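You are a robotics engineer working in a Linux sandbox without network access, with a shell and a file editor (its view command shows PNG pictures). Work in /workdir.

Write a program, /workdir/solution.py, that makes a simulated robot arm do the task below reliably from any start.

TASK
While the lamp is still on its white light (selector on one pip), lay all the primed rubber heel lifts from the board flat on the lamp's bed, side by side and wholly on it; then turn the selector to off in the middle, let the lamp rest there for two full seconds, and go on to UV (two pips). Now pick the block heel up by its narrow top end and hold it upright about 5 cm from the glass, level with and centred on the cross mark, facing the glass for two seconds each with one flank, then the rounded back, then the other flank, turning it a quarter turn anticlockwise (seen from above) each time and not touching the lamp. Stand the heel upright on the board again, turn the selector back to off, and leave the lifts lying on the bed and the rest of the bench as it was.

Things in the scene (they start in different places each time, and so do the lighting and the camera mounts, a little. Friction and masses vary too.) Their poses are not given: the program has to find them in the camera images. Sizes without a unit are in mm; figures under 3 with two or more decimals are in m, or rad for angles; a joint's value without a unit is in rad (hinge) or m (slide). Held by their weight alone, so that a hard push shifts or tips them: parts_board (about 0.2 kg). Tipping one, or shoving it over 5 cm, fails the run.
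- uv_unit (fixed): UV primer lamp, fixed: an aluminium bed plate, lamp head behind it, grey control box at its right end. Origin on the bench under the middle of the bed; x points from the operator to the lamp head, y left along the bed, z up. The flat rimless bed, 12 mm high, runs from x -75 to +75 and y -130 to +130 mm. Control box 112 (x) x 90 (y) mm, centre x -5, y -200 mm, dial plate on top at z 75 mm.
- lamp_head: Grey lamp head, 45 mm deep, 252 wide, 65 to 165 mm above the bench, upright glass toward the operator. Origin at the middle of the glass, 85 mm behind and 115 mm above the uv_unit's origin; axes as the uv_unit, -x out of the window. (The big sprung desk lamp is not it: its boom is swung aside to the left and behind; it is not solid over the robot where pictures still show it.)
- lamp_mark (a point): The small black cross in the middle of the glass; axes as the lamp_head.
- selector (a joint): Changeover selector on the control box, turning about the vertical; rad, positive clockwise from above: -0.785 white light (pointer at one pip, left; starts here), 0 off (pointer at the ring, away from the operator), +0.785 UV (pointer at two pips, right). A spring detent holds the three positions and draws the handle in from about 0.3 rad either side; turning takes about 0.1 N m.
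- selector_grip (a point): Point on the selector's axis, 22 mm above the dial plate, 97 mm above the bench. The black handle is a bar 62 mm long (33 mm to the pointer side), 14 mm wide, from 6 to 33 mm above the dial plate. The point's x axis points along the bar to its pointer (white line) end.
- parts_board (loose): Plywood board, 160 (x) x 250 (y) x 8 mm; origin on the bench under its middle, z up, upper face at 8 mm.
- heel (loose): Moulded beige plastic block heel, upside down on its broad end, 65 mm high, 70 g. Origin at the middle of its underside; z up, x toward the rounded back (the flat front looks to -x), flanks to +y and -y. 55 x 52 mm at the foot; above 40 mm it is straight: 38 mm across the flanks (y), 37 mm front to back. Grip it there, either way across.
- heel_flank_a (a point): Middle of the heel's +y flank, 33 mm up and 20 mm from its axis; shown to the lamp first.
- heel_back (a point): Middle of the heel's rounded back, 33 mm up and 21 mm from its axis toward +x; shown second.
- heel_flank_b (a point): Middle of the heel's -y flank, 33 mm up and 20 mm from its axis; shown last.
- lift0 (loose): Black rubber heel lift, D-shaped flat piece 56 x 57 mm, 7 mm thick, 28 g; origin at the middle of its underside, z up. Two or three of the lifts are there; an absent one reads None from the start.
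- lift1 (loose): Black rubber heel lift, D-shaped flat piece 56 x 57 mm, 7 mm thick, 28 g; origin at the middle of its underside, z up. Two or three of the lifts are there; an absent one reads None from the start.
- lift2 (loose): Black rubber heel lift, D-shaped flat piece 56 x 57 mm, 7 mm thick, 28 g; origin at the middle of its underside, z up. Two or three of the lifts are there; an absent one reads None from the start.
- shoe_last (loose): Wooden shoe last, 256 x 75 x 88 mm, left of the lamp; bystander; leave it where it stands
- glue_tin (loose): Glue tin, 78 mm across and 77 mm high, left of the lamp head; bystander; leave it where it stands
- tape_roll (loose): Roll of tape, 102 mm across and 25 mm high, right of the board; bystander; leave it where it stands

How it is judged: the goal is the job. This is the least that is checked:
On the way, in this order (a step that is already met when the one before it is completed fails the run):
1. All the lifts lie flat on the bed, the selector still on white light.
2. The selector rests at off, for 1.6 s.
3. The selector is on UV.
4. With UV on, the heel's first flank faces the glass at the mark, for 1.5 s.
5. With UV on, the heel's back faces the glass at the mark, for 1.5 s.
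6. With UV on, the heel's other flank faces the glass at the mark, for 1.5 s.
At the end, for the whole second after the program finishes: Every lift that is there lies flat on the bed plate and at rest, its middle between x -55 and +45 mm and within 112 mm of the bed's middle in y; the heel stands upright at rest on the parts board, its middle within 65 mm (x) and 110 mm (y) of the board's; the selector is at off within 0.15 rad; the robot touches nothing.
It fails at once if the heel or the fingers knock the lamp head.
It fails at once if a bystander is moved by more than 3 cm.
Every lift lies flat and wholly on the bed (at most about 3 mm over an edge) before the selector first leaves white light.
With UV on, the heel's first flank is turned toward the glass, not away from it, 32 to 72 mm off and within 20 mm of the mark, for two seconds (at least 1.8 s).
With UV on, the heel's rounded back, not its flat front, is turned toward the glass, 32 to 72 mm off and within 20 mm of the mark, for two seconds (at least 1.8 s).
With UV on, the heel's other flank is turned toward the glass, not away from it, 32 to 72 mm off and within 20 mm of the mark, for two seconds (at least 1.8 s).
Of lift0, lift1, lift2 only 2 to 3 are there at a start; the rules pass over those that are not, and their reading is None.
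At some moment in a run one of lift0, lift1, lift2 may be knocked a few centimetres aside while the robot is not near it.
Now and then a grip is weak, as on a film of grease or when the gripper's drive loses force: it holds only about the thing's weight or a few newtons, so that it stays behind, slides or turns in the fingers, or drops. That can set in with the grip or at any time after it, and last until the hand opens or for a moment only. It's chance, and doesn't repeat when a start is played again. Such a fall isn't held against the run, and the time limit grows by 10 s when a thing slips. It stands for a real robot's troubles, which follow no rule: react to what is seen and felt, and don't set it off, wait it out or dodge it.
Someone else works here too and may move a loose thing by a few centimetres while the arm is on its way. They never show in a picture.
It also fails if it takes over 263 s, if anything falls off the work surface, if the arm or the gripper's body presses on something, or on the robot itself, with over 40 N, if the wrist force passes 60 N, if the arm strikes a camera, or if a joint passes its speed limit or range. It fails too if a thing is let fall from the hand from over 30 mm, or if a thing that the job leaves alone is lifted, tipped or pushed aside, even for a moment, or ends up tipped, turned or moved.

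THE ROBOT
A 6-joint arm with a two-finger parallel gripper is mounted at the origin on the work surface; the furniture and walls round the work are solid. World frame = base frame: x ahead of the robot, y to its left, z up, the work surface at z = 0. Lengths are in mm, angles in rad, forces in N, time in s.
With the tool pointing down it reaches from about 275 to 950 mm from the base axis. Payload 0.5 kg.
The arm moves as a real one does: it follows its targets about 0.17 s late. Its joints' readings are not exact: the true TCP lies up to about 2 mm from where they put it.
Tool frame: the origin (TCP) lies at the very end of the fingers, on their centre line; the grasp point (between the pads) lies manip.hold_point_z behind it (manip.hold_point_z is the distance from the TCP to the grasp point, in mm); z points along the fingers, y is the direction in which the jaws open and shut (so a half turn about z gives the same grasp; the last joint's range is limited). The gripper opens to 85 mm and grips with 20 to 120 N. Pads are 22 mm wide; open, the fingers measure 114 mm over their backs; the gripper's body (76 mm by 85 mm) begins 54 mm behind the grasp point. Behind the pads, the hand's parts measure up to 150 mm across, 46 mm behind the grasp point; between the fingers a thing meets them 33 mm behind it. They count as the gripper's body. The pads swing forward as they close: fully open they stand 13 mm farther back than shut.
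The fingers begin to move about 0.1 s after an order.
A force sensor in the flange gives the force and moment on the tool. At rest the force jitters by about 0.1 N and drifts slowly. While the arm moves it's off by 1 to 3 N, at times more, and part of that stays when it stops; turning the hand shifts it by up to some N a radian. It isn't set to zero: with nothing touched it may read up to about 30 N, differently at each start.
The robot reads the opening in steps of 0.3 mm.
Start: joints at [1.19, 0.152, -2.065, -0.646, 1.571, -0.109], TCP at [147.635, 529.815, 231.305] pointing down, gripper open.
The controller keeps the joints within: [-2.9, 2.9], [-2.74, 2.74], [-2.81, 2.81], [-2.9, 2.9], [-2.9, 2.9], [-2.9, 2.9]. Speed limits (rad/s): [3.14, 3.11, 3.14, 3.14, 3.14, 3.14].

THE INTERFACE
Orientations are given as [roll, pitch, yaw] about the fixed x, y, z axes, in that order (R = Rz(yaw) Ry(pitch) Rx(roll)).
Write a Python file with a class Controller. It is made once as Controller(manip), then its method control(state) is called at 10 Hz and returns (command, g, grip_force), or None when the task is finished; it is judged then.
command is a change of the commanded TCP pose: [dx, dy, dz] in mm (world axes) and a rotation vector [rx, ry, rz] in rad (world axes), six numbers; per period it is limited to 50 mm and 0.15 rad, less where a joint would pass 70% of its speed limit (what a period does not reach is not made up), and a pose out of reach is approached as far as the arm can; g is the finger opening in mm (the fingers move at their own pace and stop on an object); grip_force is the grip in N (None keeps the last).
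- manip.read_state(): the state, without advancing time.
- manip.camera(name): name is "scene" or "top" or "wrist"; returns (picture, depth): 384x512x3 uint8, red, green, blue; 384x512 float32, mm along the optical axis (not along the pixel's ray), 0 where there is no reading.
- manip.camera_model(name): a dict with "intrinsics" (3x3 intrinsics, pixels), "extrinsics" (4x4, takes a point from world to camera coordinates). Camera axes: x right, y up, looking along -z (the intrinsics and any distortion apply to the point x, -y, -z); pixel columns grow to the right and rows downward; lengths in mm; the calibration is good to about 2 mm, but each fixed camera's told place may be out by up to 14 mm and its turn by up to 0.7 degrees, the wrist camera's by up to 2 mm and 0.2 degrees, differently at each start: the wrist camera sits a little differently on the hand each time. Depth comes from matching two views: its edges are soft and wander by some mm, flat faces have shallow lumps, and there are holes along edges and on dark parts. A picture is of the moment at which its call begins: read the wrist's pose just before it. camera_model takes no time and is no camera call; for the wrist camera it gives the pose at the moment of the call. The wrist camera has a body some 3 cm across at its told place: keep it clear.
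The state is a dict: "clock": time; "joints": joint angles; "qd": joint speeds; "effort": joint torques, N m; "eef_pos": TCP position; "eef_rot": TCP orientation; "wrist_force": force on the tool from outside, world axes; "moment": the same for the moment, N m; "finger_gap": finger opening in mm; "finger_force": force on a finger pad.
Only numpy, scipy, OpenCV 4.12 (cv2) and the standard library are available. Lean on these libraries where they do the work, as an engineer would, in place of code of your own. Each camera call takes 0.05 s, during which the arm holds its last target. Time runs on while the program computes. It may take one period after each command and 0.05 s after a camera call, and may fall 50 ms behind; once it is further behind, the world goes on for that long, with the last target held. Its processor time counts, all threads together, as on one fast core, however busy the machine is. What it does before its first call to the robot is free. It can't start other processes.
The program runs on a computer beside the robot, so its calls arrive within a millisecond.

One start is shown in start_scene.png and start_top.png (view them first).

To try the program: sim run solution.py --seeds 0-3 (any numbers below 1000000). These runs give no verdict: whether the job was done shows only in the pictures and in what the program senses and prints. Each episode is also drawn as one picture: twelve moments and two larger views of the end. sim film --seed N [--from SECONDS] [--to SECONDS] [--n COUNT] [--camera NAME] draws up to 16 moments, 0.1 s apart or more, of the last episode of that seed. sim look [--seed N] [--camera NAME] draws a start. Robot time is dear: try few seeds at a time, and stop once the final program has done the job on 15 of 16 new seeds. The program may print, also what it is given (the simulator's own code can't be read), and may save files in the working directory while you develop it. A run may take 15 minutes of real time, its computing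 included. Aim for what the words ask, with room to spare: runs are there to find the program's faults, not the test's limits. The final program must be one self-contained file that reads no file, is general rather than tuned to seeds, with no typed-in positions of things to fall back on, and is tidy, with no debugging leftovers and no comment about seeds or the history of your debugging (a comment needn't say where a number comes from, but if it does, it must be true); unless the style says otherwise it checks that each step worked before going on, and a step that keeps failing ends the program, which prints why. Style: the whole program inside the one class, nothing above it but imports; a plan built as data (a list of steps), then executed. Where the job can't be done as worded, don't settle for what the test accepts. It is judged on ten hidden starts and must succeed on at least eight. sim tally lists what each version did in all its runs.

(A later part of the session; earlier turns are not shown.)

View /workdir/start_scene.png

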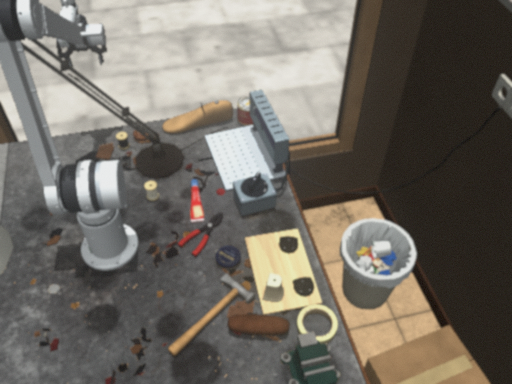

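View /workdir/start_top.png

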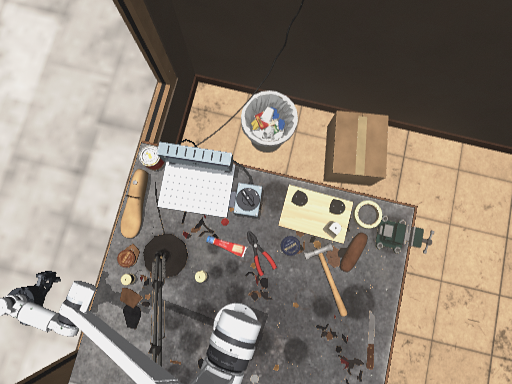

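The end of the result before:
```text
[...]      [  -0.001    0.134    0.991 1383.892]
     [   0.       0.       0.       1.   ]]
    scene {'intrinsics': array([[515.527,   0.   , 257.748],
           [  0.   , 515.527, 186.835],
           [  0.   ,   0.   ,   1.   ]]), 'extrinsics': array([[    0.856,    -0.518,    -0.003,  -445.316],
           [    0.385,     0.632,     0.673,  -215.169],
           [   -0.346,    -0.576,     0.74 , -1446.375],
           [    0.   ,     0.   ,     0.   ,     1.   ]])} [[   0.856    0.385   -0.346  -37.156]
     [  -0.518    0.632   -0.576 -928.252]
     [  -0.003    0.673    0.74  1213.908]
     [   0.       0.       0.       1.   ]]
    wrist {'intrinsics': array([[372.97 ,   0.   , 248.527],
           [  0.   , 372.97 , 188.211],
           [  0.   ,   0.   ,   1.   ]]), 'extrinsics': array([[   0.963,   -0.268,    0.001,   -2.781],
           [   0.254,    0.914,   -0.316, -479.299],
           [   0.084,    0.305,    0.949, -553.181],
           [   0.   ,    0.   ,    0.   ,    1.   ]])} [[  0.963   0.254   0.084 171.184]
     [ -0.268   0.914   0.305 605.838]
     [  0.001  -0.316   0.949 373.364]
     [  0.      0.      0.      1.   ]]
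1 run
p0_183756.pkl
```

```bash
cd /workdir; cat > tools.py <<'E'
import numpy as np, cv2, pickle, glob
np.set_printoptions(precision=3,suppress=True,linewidth=160)
def cloud(cm,d):
    K=cm['intrinsics'];T=np.linalg.inv(cm['extrinsics'])
    v,u=np.mgrid[:d.shape[0],:d.shape[1]]
    p=np.stack([(u-K[0,2])/K[0,0]*d,-(v-K[1,2])/K[1,1]*d,-d],-1)
    return p@T[:3,:3].T+T[:3,3]
def ortho(cm,im,z,x0,x1,y0,y1,res=1.):
    X,Y=np.meshgrid(np.arange(x1,x0,-res),np.arange(y1,y0,-res),indexing='ij')
    P=np.stack([X,Y,np.full_like(X,z)],-1);E=cm['extrinsics'];K=cm['intrinsics']
    c=P@E[:3,:3].T+E[:3,3]
    u=K[0,0]*c[...,0]/-c[...,2]+K[0,2];v=K[1,1]*c[...,1]/c[...,2]+K[1,2]
    return cv2.remap(im,u.astype('f4'),v.astype('f4'),cv2.INTER_LINEAR)
def hcol(cm,d,lo=-10,hi=120):
    z=cloud(cm,d)[...,2]
    c=cv2.applyColorMap(np.clip((z-lo)/(hi-lo)*255,0,255).astype('u1'),cv2.COLORMAP_TURBO);c[d==0]=0
    return c
E
python3 -c "
from tools import *
o=pickle.load(open(glob.glob('d/p0*')[0],'rb'))
cm,im,d=o['top']
a=ortho(cm,im[...,::-1].copy(),10,100,800,-600,600)
b=ortho(cm,hcol(cm,d,-20,100),10,100,800,-600,600)
cv2.imwrite('m.png',np.vstack([a,b]))"
```

View /workdir/m.png

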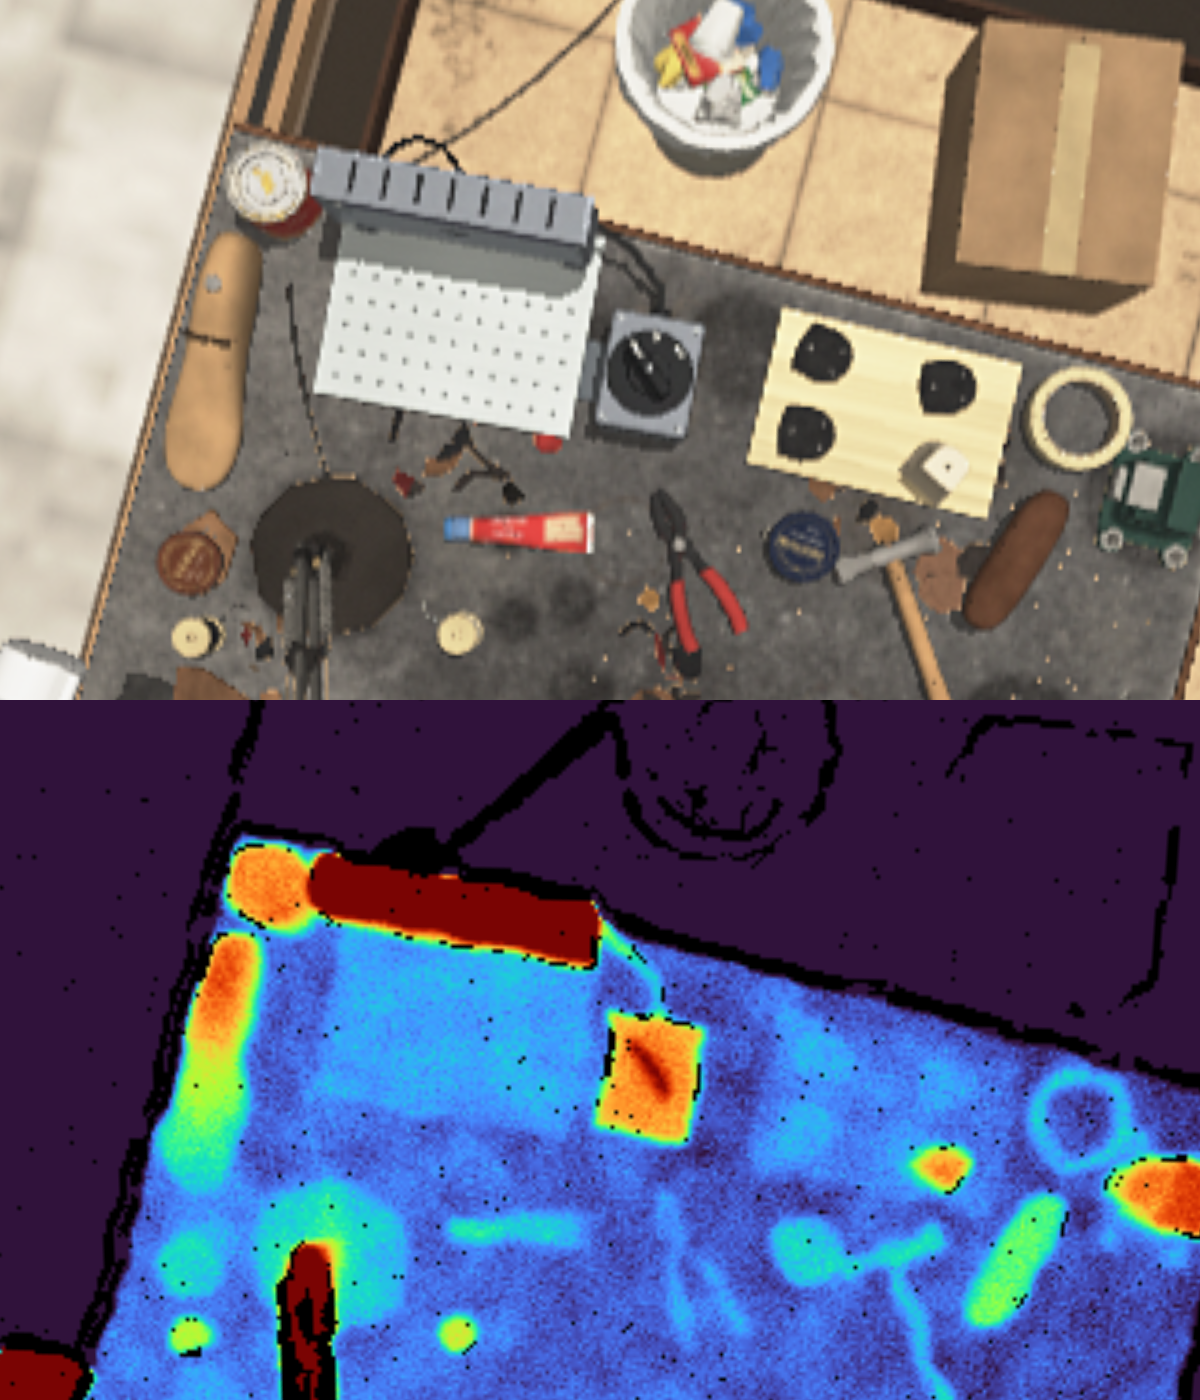

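```bash
cd /workdir; cat > probe1.py <<'E'
import numpy as np, pickle, time
from scipy.spatial.transform import Rotation as R
class Controller:
    def __init__(s,m):
        s.m=m; s.gen=None; s.g=85; s.out={}
    def control(s,st):
        s.st=st
        if s.gen is None:
            s.p=st['eef_pos'].copy(); s.r=R.from_euler('xyz',st['eef_rot']); s.gen=s.run()
        return next(s.gen,None)
    def step(s,p,r):
        c=np.r_[p-s.p,(r*s.r.inv()).as_rotvec()]; s.p=p; s.r=r
        return c,s.g,20
    def go(s,p,yaw,v=250):
        p=np.array(p,float);r=R.from_euler('xyz',[np.pi,0,yaw]);p0=s.p;r0=s.r;w=(r*r0.inv()).as_rotvec()
        n=int(max(np.linalg.norm(p-p0)/v*15,np.linalg.norm(w)/1.2*15,3))+1
        for i in range(1,n+1):
            t=i/n;t=t*t*(3-2*t)
            yield s.step(p0+t*(p-p0),R.from_rotvec(w*t)*r0)
        for i in range(6):
            yield s.step(s.p,s.r)
            if i in(2,5): print(i,s.st['clock'],s.st['eef_pos']-p,s.st['eef_rot'],s.st['joints'],s.st['wrist_force'])
    def snap(s,n,c='wrist'):
        cm=s.m.camera_model(c); im,d=s.m.camera(c); s.out[n]=(cm,im,d,s.st)
    def run(s):
        np.set_printoptions(precision=3,suppress=True,linewidth=200)
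        s.snap('top','top');s.snap('scene','scene')
        yield from s.go([300,420,290],0.9)
        yield from s.go([440,110,260],-0.2); s.snap('lamp')
        yield from s.go([440,145,150],-0.2+1.57); s.snap('lamp2')
        yield from s.go([430,-50,200],-0.2); s.snap('sel')
        yield from s.go([430,-50,140],0.55); s.snap('sel2')
        yield from s.go([385,-285,200],-0.2); s.snap('board')
        yield from s.go([385,-285,100],-0.2); s.snap('board2')
        pickle.dump(s.out,open('d/p1_%d.pkl'%(time.time()*10%1e6),'wb'))
E
sim run probe1.py --seeds 1-2; python3 -c "
from tools import *
for k,f in enumerate(sorted(glob.glob('d/p1*'))):
  o=pickle.load(open(f,'rb'))
  r=[np.hstack([o[n][1][...,::-1],hcol(o[n][0],o[n][2],-5,hi)]) for n,hi in [('lamp',180),('lamp2',40),('sel',120),('sel2',120),('board',80),('board2',80)]]
  cv2.imwrite(f'm{k}.png',np.vstack([np.hstack(r[i:i+2]) for i in (0,2,4)]))"
```

View /workdir/m0.png

View /workdir/m1.png

```text
seed 1: ran (16.4 s)
  peaks (forces smoothed over 0.04 s; joint_speed as a share of its limit): {'wrist_N': 1.06, 'joint_speed': 0.34}
  printed:
    2 1.6 [-0.43   0.495  0.033] [ 3.142 -0.001  0.901] [ 0.835 -0.005 -2.067 -0.492  1.571 -0.066] [-1.495 -8.471 -3.622]
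    5 1.9 [-0.061  0.565  0.403] [ 3.142 -0.001  0.9  ] [ 0.835 -0.005 -2.066 -0.491  1.571 -0.066] [-1.026 -8.501 -3.425]
    2 4.3 [-0.59   0.756  0.282] [ 3.141 -0.001 -0.199] [ 0.114 -0.115 -2.253 -0.568  1.57   0.314] [-8.293 -6.137 -3.378]
    5 4.6 [0.021 0.588 0.612] [ 3.141 -0.002 -0.2  ] [ 0.114 -0.115 -2.251 -0.568  1.57   0.314] [-8.026 -6.383 -3.752]
    2 6.95 [ 1.584 -0.422  1.606] [ 3.139 -0.002  1.366] [ 0.187  0.139 -2.359 -0.93   1.572 -1.18 ] [ 1.693 -6.804 -3.298]
    5 7.25 [0.48  0.404 1.   ] [ 3.141 -0.002  1.37 ] [ 0.189  0.139 -2.36  -0.93   1.572 -1.181] [ 1.569 -7.334 -3.204]
    2 9.6 [-0.407  1.362 -0.459] [-3.141  0.    -0.198] [-0.252 -0.05  -2.383 -0.762  1.571 -0.055] [-7.765 -6.022 -3.169]
    5 9.9 [0.066 0.658 0.435] [-3.142 -0.001 -0.2  ] [-0.253 -0.051 -2.381 -0.761  1.571 -0.054] [-8.186 -6.349 -3.291]
    2 11.25 [ 2.055 -0.269  3.457] [ 3.137 -0.005  0.547] [-0.254  0.103 -2.44  -0.978  1.571 -0.801] [-3.427 -8.806 -3.046]
    5 11.55 [0.532 0.273 1.2  ] [ 3.14  -0.002  0.55 ] [-0.254  0.106 -2.443 -0.98   1.571 -0.804] [-3.006 -8.784 -2.981]
    2 13.4 [-0.04   1.301  0.263] [-3.141 -0.001 -0.199] [-0.761  0.054 -2.277 -0.761  1.572 -0.563] [-7.717 -6.258 -3.114]
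    5 13.7 [0.244 0.764 0.606] [-3.141 -0.002 -0.2  ] [-0.762  0.055 -2.275 -0.761  1.572 -0.562] [-7.783 -6.086 -3.532]
    2 14.75 [ 1.108 -0.358  1.747] [ 3.141 -0.003 -0.2  ] [-0.762  0.302 -2.351 -1.086  1.572 -0.562] [-7.57  -6.641 -3.058]
    5 15.05 [0.556 0.181 1.343] [ 3.141 -0.003 -0.2  ] [-0.762  0.302 -2.354 -1.088  1.572 -0.562] [-8.16  -6.113 -3.179]
seed 2: ran (16.4 s)
  peaks (forces smoothed over 0.04 s; joint_speed as a share of its limit): {'wrist_N': 1.06, 'joint_speed': 0.34}
  printed:
    2 1.6 [-0.415  0.501  0.039] [ 3.142 -0.001  0.901] [ 0.835 -0.005 -2.067 -0.492  1.571 -0.066] [ -0.922  -3.76  -11.358]
    5 1.9 [-0.044  0.556  0.402] [ 3.141 -0.001  0.9  ] [ 0.835 -0.005 -2.066 -0.491  1.571 -0.066] [ -1.066  -3.686 -11.324]
    2 4.3 [-0.577  0.746  0.267] [ 3.141 -0.001 -0.199] [ 0.114 -0.115 -2.253 -0.568  1.57   0.314] [ -3.228  -4.217 -11.074]
    5 4.6 [0.022 0.601 0.611] [ 3.141 -0.002 -0.2  ] [ 0.114 -0.115 -2.251 -0.568  1.57   0.314] [ -3.157  -3.835 -10.893]
    2 6.95 [ 1.575 -0.433  1.586] [ 3.139 -0.002  1.366] [ 0.187  0.139 -2.359 -0.93   1.572 -1.18 ] [  0.01   -2.765 -11.288]
    5 7.25 [0.509 0.396 1.012] [ 3.141 -0.002  1.37 ] [ 0.189  0.139 -2.36  -0.93   1.572 -1.181] [ -0.609  -2.907 -11.3  ]
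    2 9.6 [-0.402  1.369 -0.461] [-3.141  0.    -0.198] [-0.252 -0.05  -2.383 -0.762  1.571 -0.055] [ -3.505  -4.378 -11.362]
    5 9.9 [0.071 0.65  0.449] [ 3.142 -0.001 -0.2  ] [-0.253 -0.051 -2.381 -0.761  1.571 -0.054] [ -3.609  -3.819 -11.225]
    2 11.25 [ 2.067 -0.27   3.471] [ 3.137 -0.005  0.547] [-0.254  0.103 -2.44  -0.978  1.571 -0.801] [ -2.031  -3.901 -11.213]
    5 11.55 [0.53  0.263 1.189] [ 3.14  -0.002  0.55 ] [-0.254  0.106 -2.443 -0.98   1.571 -0.804] [ -1.573  -4.155 -10.733]
    2 13.4 [-0.031  1.286  0.261] [-3.141 -0.001 -0.199] [-0.761  0.054 -2.277 -0.761  1.572 -0.563] [ -3.381  -4.09  -10.817]
    5 13.7 [0.228 0.766 0.586] [-3.141 -0.002 -0.2  ] [-0.762  0.055 -2.275 -0.761  1.572 -0.562] [ -3.45   -4.052 -11.425]
    2 14.75 [ 1.124 -0.355  1.743] [ 3.141 -0.003 -0.2  ] [-0.762  0.302 -2.351 -1.086  1.572 -0.562] [ -2.794  -4.309 -10.943]
    5 15.05 [0.543 0.184 1.341] [ 3.141 -0.003 -0.2  ] [-0.762  0.302 -2.354 -1.088  1.572 -0.562] [ -3.108  -3.87  -11.084]
seed 1 drawn, picture: /workdir/pics/film_3_1.png
seed 2 drawn, picture: /workdir/pics/film_3_2.png
2 run
```

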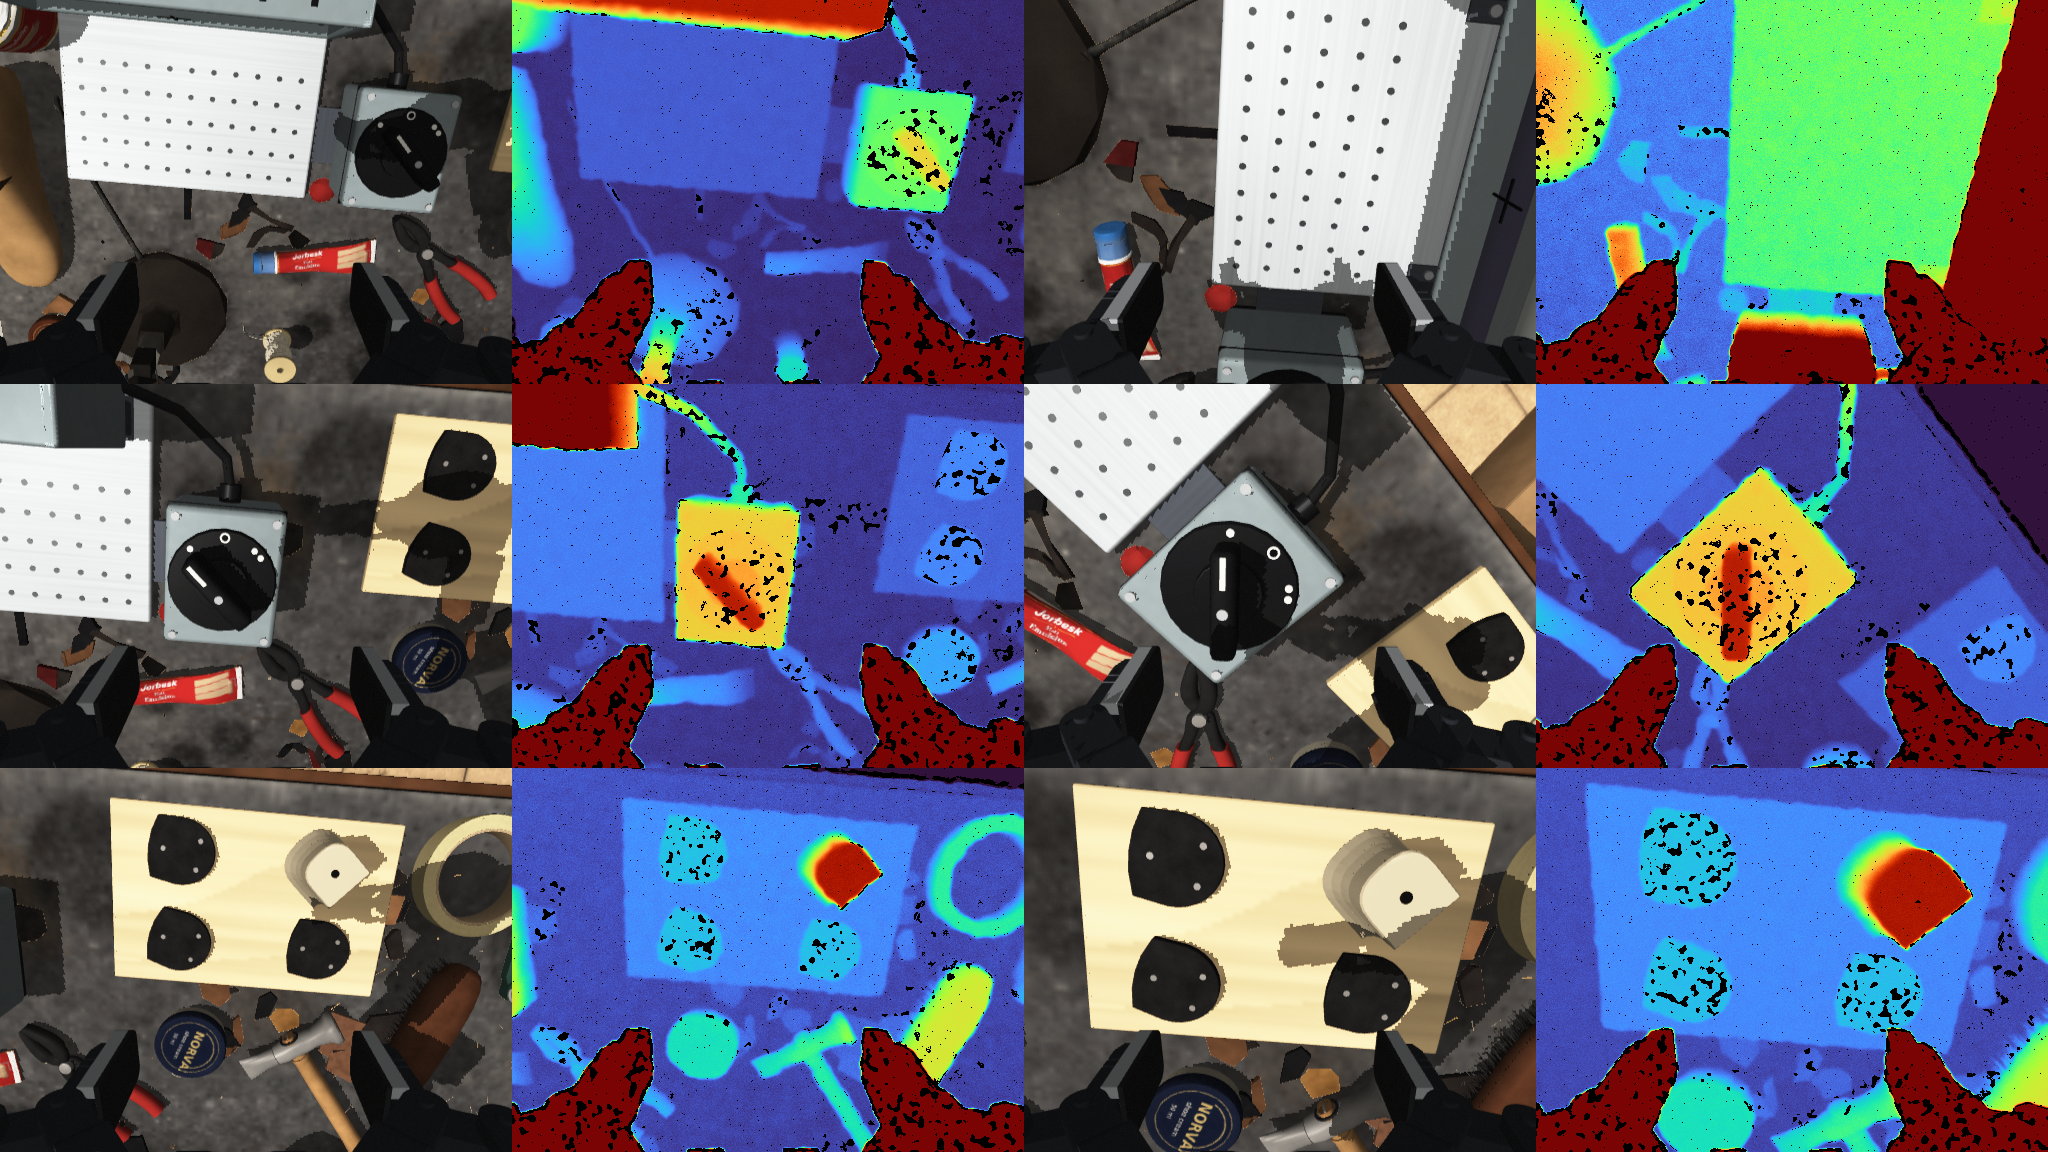

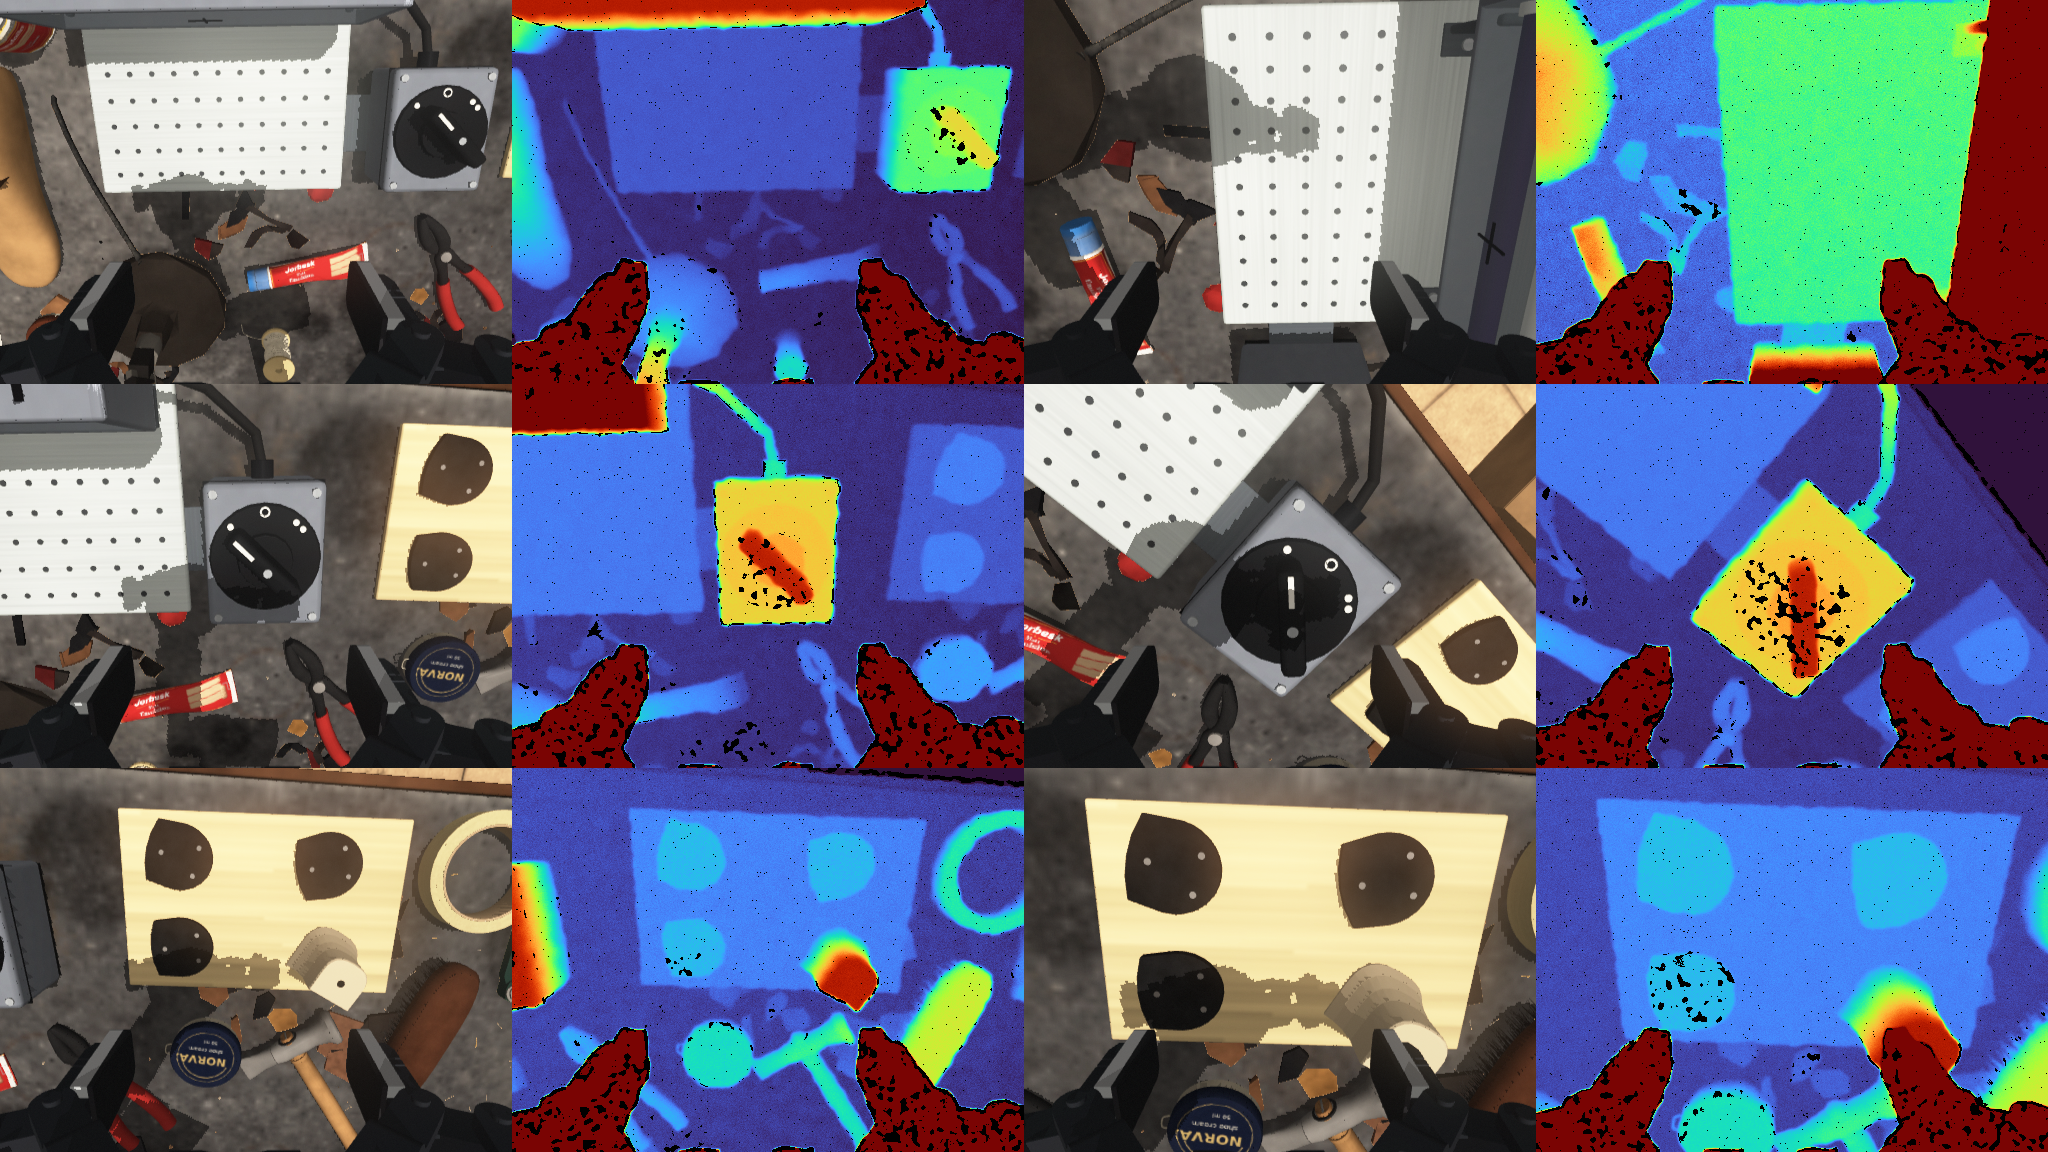

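```bash
cd /workdir; python3 -c "
from tools import *
rows=[]
for k,f in enumerate(sorted(glob.glob('d/p1*'))):
  o=pickle.load(open(f,'rb'))
  cm,im,d,st=o['board2'];b=im[...,::-1].copy()
  a=ortho(cm,b,15,290,500,-420,-150,.4)
  a2=ortho(cm,b,73,290,500,-420,-150,.4)
  cm,im,d,st=o['sel2'];b=im[...,::-1].copy()
  c=ortho(cm,b,108,350,560,-150,50,.4)
  rows.append(np.hstack([a,a2,c]))
  for n in ['lamp','lamp2','sel','sel2','board','board2']:
    cm,im,d,st=o[n];P=cloud(cm,d);z=P[...,2][d>0]
    h,e=np.histogram(z,np.arange(-10,180,.5))
    from scipy.signal import find_peaks
    pk=find_peaks(h,height=100,prominence=60)[0]
    print(n,[(float(e[i]+.25),int(h[i])) for i in pk])
cv2.imwrite('m.png',np.vstack(rows))"
```

View /workdir/m.png

```text
lamp [(1.75, 11181), (6.75, 1006), (14.25, 9069), (21.75, 478), (53.25, 234), (73.25, 932), (76.25, 856), (82.75, 151), (109.25, 216), (166.75, 935)]
lamp2 [(1.25, 8375), (6.25, 1044), (14.25, 16192), (72.75, 502), (97.75, 201), (118.25, 193)]
sel [(1.75, 15032), (9.25, 4234), (14.25, 6864), (22.25, 914), (73.75, 1371), (76.75, 1202), (82.75, 184), (110.25, 288), (167.25, 876)]
sel2 [(1.75, 15059), (9.25, 3812), (14.25, 7063), (35.75, 103), (73.75, 2185), (76.75, 2082), (83.25, 324), (109.75, 461)]
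board [(1.75, 15695), (10.25, 7646), (16.75, 2130), (22.75, 1314), (26.25, 887), (43.75, 832), (74.75, 548)]
board2 [(1.75, 12449), (5.25, 1502), (10.25, 14874), (16.75, 4177), (22.75, 1890), (26.25, 625), (43.25, 192), (74.75, 1544), (152.25, 243), (167.75, 498)]
lamp [(-0.25, 7988), (5.75, 1040), (12.75, 8350), (24.25, 490), (52.75, 228), (71.75, 1018), (74.25, 945), (80.75, 153), (107.75, 254), (165.75, 853)]
lamp2 [(0.75, 9351), (6.25, 1016), (13.25, 16973), (16.75, 746), (23.75, 672), (117.25, 240)]
sel [(0.25, 12667), (7.25, 3836), (13.75, 9137), (20.75, 1023), (72.75, 1507), (75.75, 1258), (82.25, 195), (109.25, 323), (166.75, 996)]
sel2 [(0.75, 14958), (7.75, 3356), (13.75, 9114), (39.25, 114), (73.25, 2080), (76.25, 1982), (82.25, 280), (109.25, 463)]
board [(0.75, 14034), (8.75, 7856), (15.75, 2578), (21.75, 1215), (24.75, 962), (42.75, 839), (73.75, 628)]
board2 [(1.25, 13049), (9.25, 15811), (16.25, 5172), (22.25, 1503), (42.25, 209), (74.25, 342), (152.25, 250), (167.25, 502)]
```

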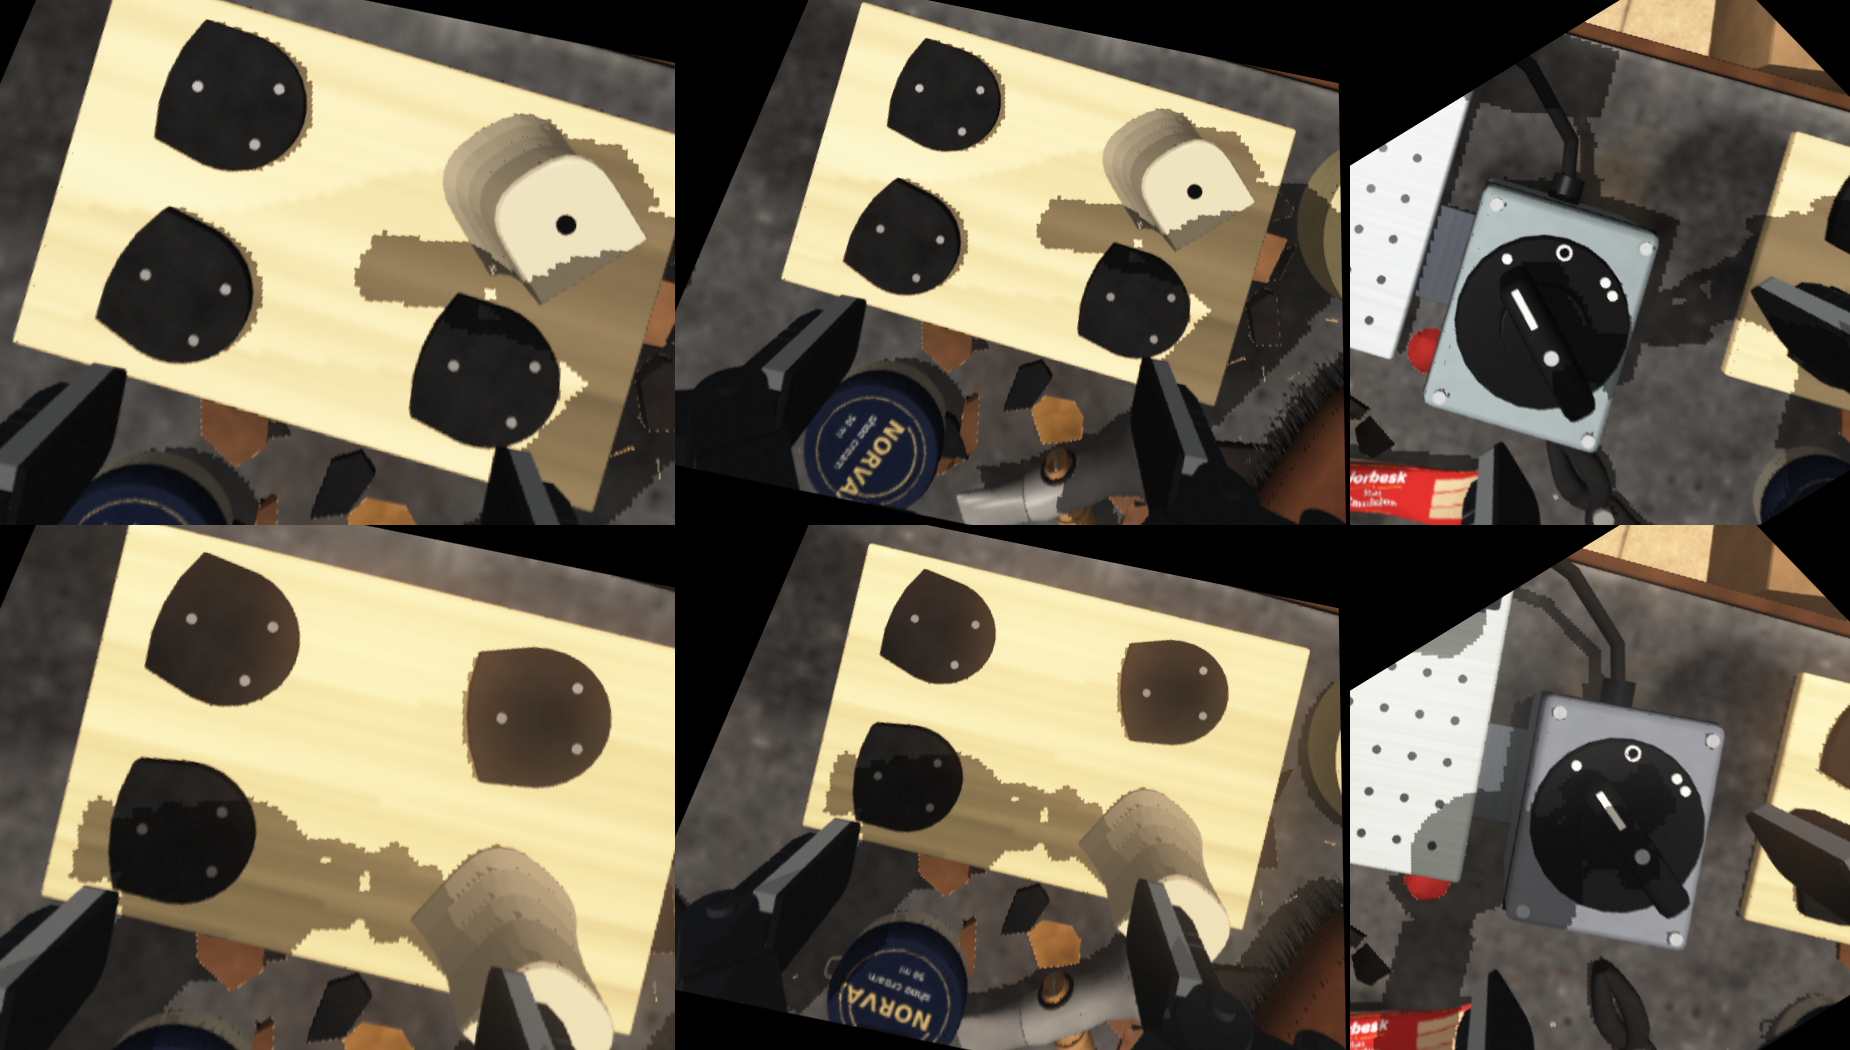

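```bash
cd /workdir; python3 - <<'E'
s=open('probe1.py').read()
s=s[:s.index('    def run(s)')].replace("if i in(2,5): print","if 0: print")+'''
    def touch(s,z0,zmin,yaw):
        yield from s.go([s.p[0],s.p[1],z0],yaw)
        f0=s.st['wrist_force'][2];L=[]
        while s.p[2]>zmin:
            yield s.step(s.p-[0,0,.7],s.r)
            f=s.st['wrist_force'][2]-f0;L.append((s.p[2],s.st['eef_pos'][2],f))
            if f>4:break
        for i in range(4):
            yield s.step(s.p,s.r);L.append((s.p[2],s.st['eef_pos'][2],s.st['wrist_force'][2]-f0))
        print(s.g,s.st['finger_gap'],np.array(L[-9:]).T)
        yield from s.go([s.p[0],s.p[1],z0+15],yaw)
    def run(s):
        np.set_printoptions(precision=2,suppress=True,linewidth=200)
        yield from s.go([300,420,290],0.9)
        yield from s.go([400,140,260],-0.2); s.snap('lamp')
        yield from s.go([400,-281,200],1.33); s.snap('board')
        yield from s.go([400,-281,60],1.33); s.snap('board2')
        for g,z in ((70,6),(56,10),(20,14)):
            s.g=g
            yield from s.go([400,-281,30],1.33)
            yield from s.touch(z,-8,1.33); s.snap('t%d'%g)
        pickle.dump(s.out,open('d/p2.pkl','wb'))
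'''
open('probe2.py','w').write(s)
E
sim run probe2.py --seeds 1
python3 -c "
from tools import *
fs=sorted(glob.glob('d/p1*'))
o=pickle.load(open(fs[0],'rb'));cm,im,d,st=o['board2']
a=ortho(cm,im[...,::-1].copy(),16.7,420,500,-280,-200,.1)
g=cv2.cvtColor(a,cv2.COLOR_BGR2GRAY)
c=max(cv2.findContours((g<90).astype('u1'),0,1)[0],key=len)[:,0]*.1
def show(c,ang):
    R=np.array([[np.cos(ang),np.sin(ang)],[-np.sin(ang),np.cos(ang)]]);q=c@R.T;q-=(q.max(0)+q.min(0))/2
    print(q.max(0));print(cv2.approxPolyDP(q.astype('f4'),.3,True)[:,0].round(1).tolist())
show(c,np.arctan2(116-86,267-197))
b=ortho(cm,im[...,::-1].copy(),74.7,383,463,-398,-318,.1)
o=pickle.load(open('d/p2.pkl','rb'));cm,im,d,st=o['lamp']
l=ortho(cm,im[...,::-1].copy(),13,340,660,-150,330,.6)
h=ortho(cm,hcol(cm,d,140,180),166,340,660,-150,330,.6)
cv2.imwrite('m.png',np.vstack([np.hstack([a,b]),np.hstack([l,h]),cv2.resize(np.hstack([o[n][1][...,::-1] for n in ('board2','t70','t20')]),(1600,400))]))"
```

View /workdir/m.png

```text
seed 1: ran (23.6 s)
  peaks (forces smoothed over 0.04 s; joint_speed as a share of its limit): {'wrist_N': 38.71, 'joint_speed': 0.44}
  printed:
    70 69.993 [[ 2.5   1.8   1.1   0.4  -0.3  -0.3  -0.3  -0.3  -0.3 ]
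     [ 4.42  3.66  2.93  2.23  1.71  1.55  1.52  1.5   1.52]
     [ 0.35  0.03  0.09  0.38  7.49 15.28 17.62 18.15 18.39]]
    56 56.055 [[ 5.8   5.1   4.4   3.7   3.    3.    3.    3.    3.  ]
     [ 7.58  6.89  6.2   5.5   5.14  5.03  4.99  5.01  5.01]
     [ 0.11  0.48  0.28  0.29 11.16 19.14 22.92 22.78 22.55]]
    20 19.997999999999998 [[ 9.8   9.1   8.4   7.7   7.    7.    7.    7.    7.  ]
     [11.57 10.89 10.2   9.53  9.37  9.31  9.31  9.3   9.3 ]
     [-0.4   0.01  0.04  2.29 17.88 27.92 31.18 31.34 31.73]]
seed 1 drawn, picture: /workdir/pics/film_4_1.png
1 run
[28.592 27.712]
[[-23.5, -25.299999237060547], [-27.5, -12.199999809265137], [-28.600000381469727, 0.10000000149011612], [-27.799999237060547, 11.899999618530273], [-24.0, 24.899999618530273], [-23.100000381469727, 25.700000762939453], [-21.0, 26.0], [-19.200000762939453, 25.700000762939453], [-6.900000095367432, 27.299999237060547], [-5.0, 27.200000762939453], [-2.5, 27.700000762939453], [1.2000000476837158, 27.100000381469727], [2.5, 27.299999237060547], [8.399999618530273, 26.0], [17.700000762939453, 21.299999237060547], [24.399999618530273, 13.899999618530273], [27.100000381469727, 8.300000190734863], [28.5, 2.5999999046325684], [28.399999618530273, -3.200000047683716], [27.299999237060547, -8.800000190734863], [25.200000762939453, -13.300000190734863], [21.5, -18.299999237060547], [18.0, -21.700000762939453], [15.600000381469727, -23.200000762939453], [10.600000381469727, -25.700000762939453], [4.800000190734863, -27.299999237060547], [-3.4000000953674316, -27.700000762939453], [-7.300000190734863, -26.899999618530273], [-11.699999809265137, -27.0], [-15.100000381469727, -26.200000762939453], [-16.5, -26.600000381469727]]
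```

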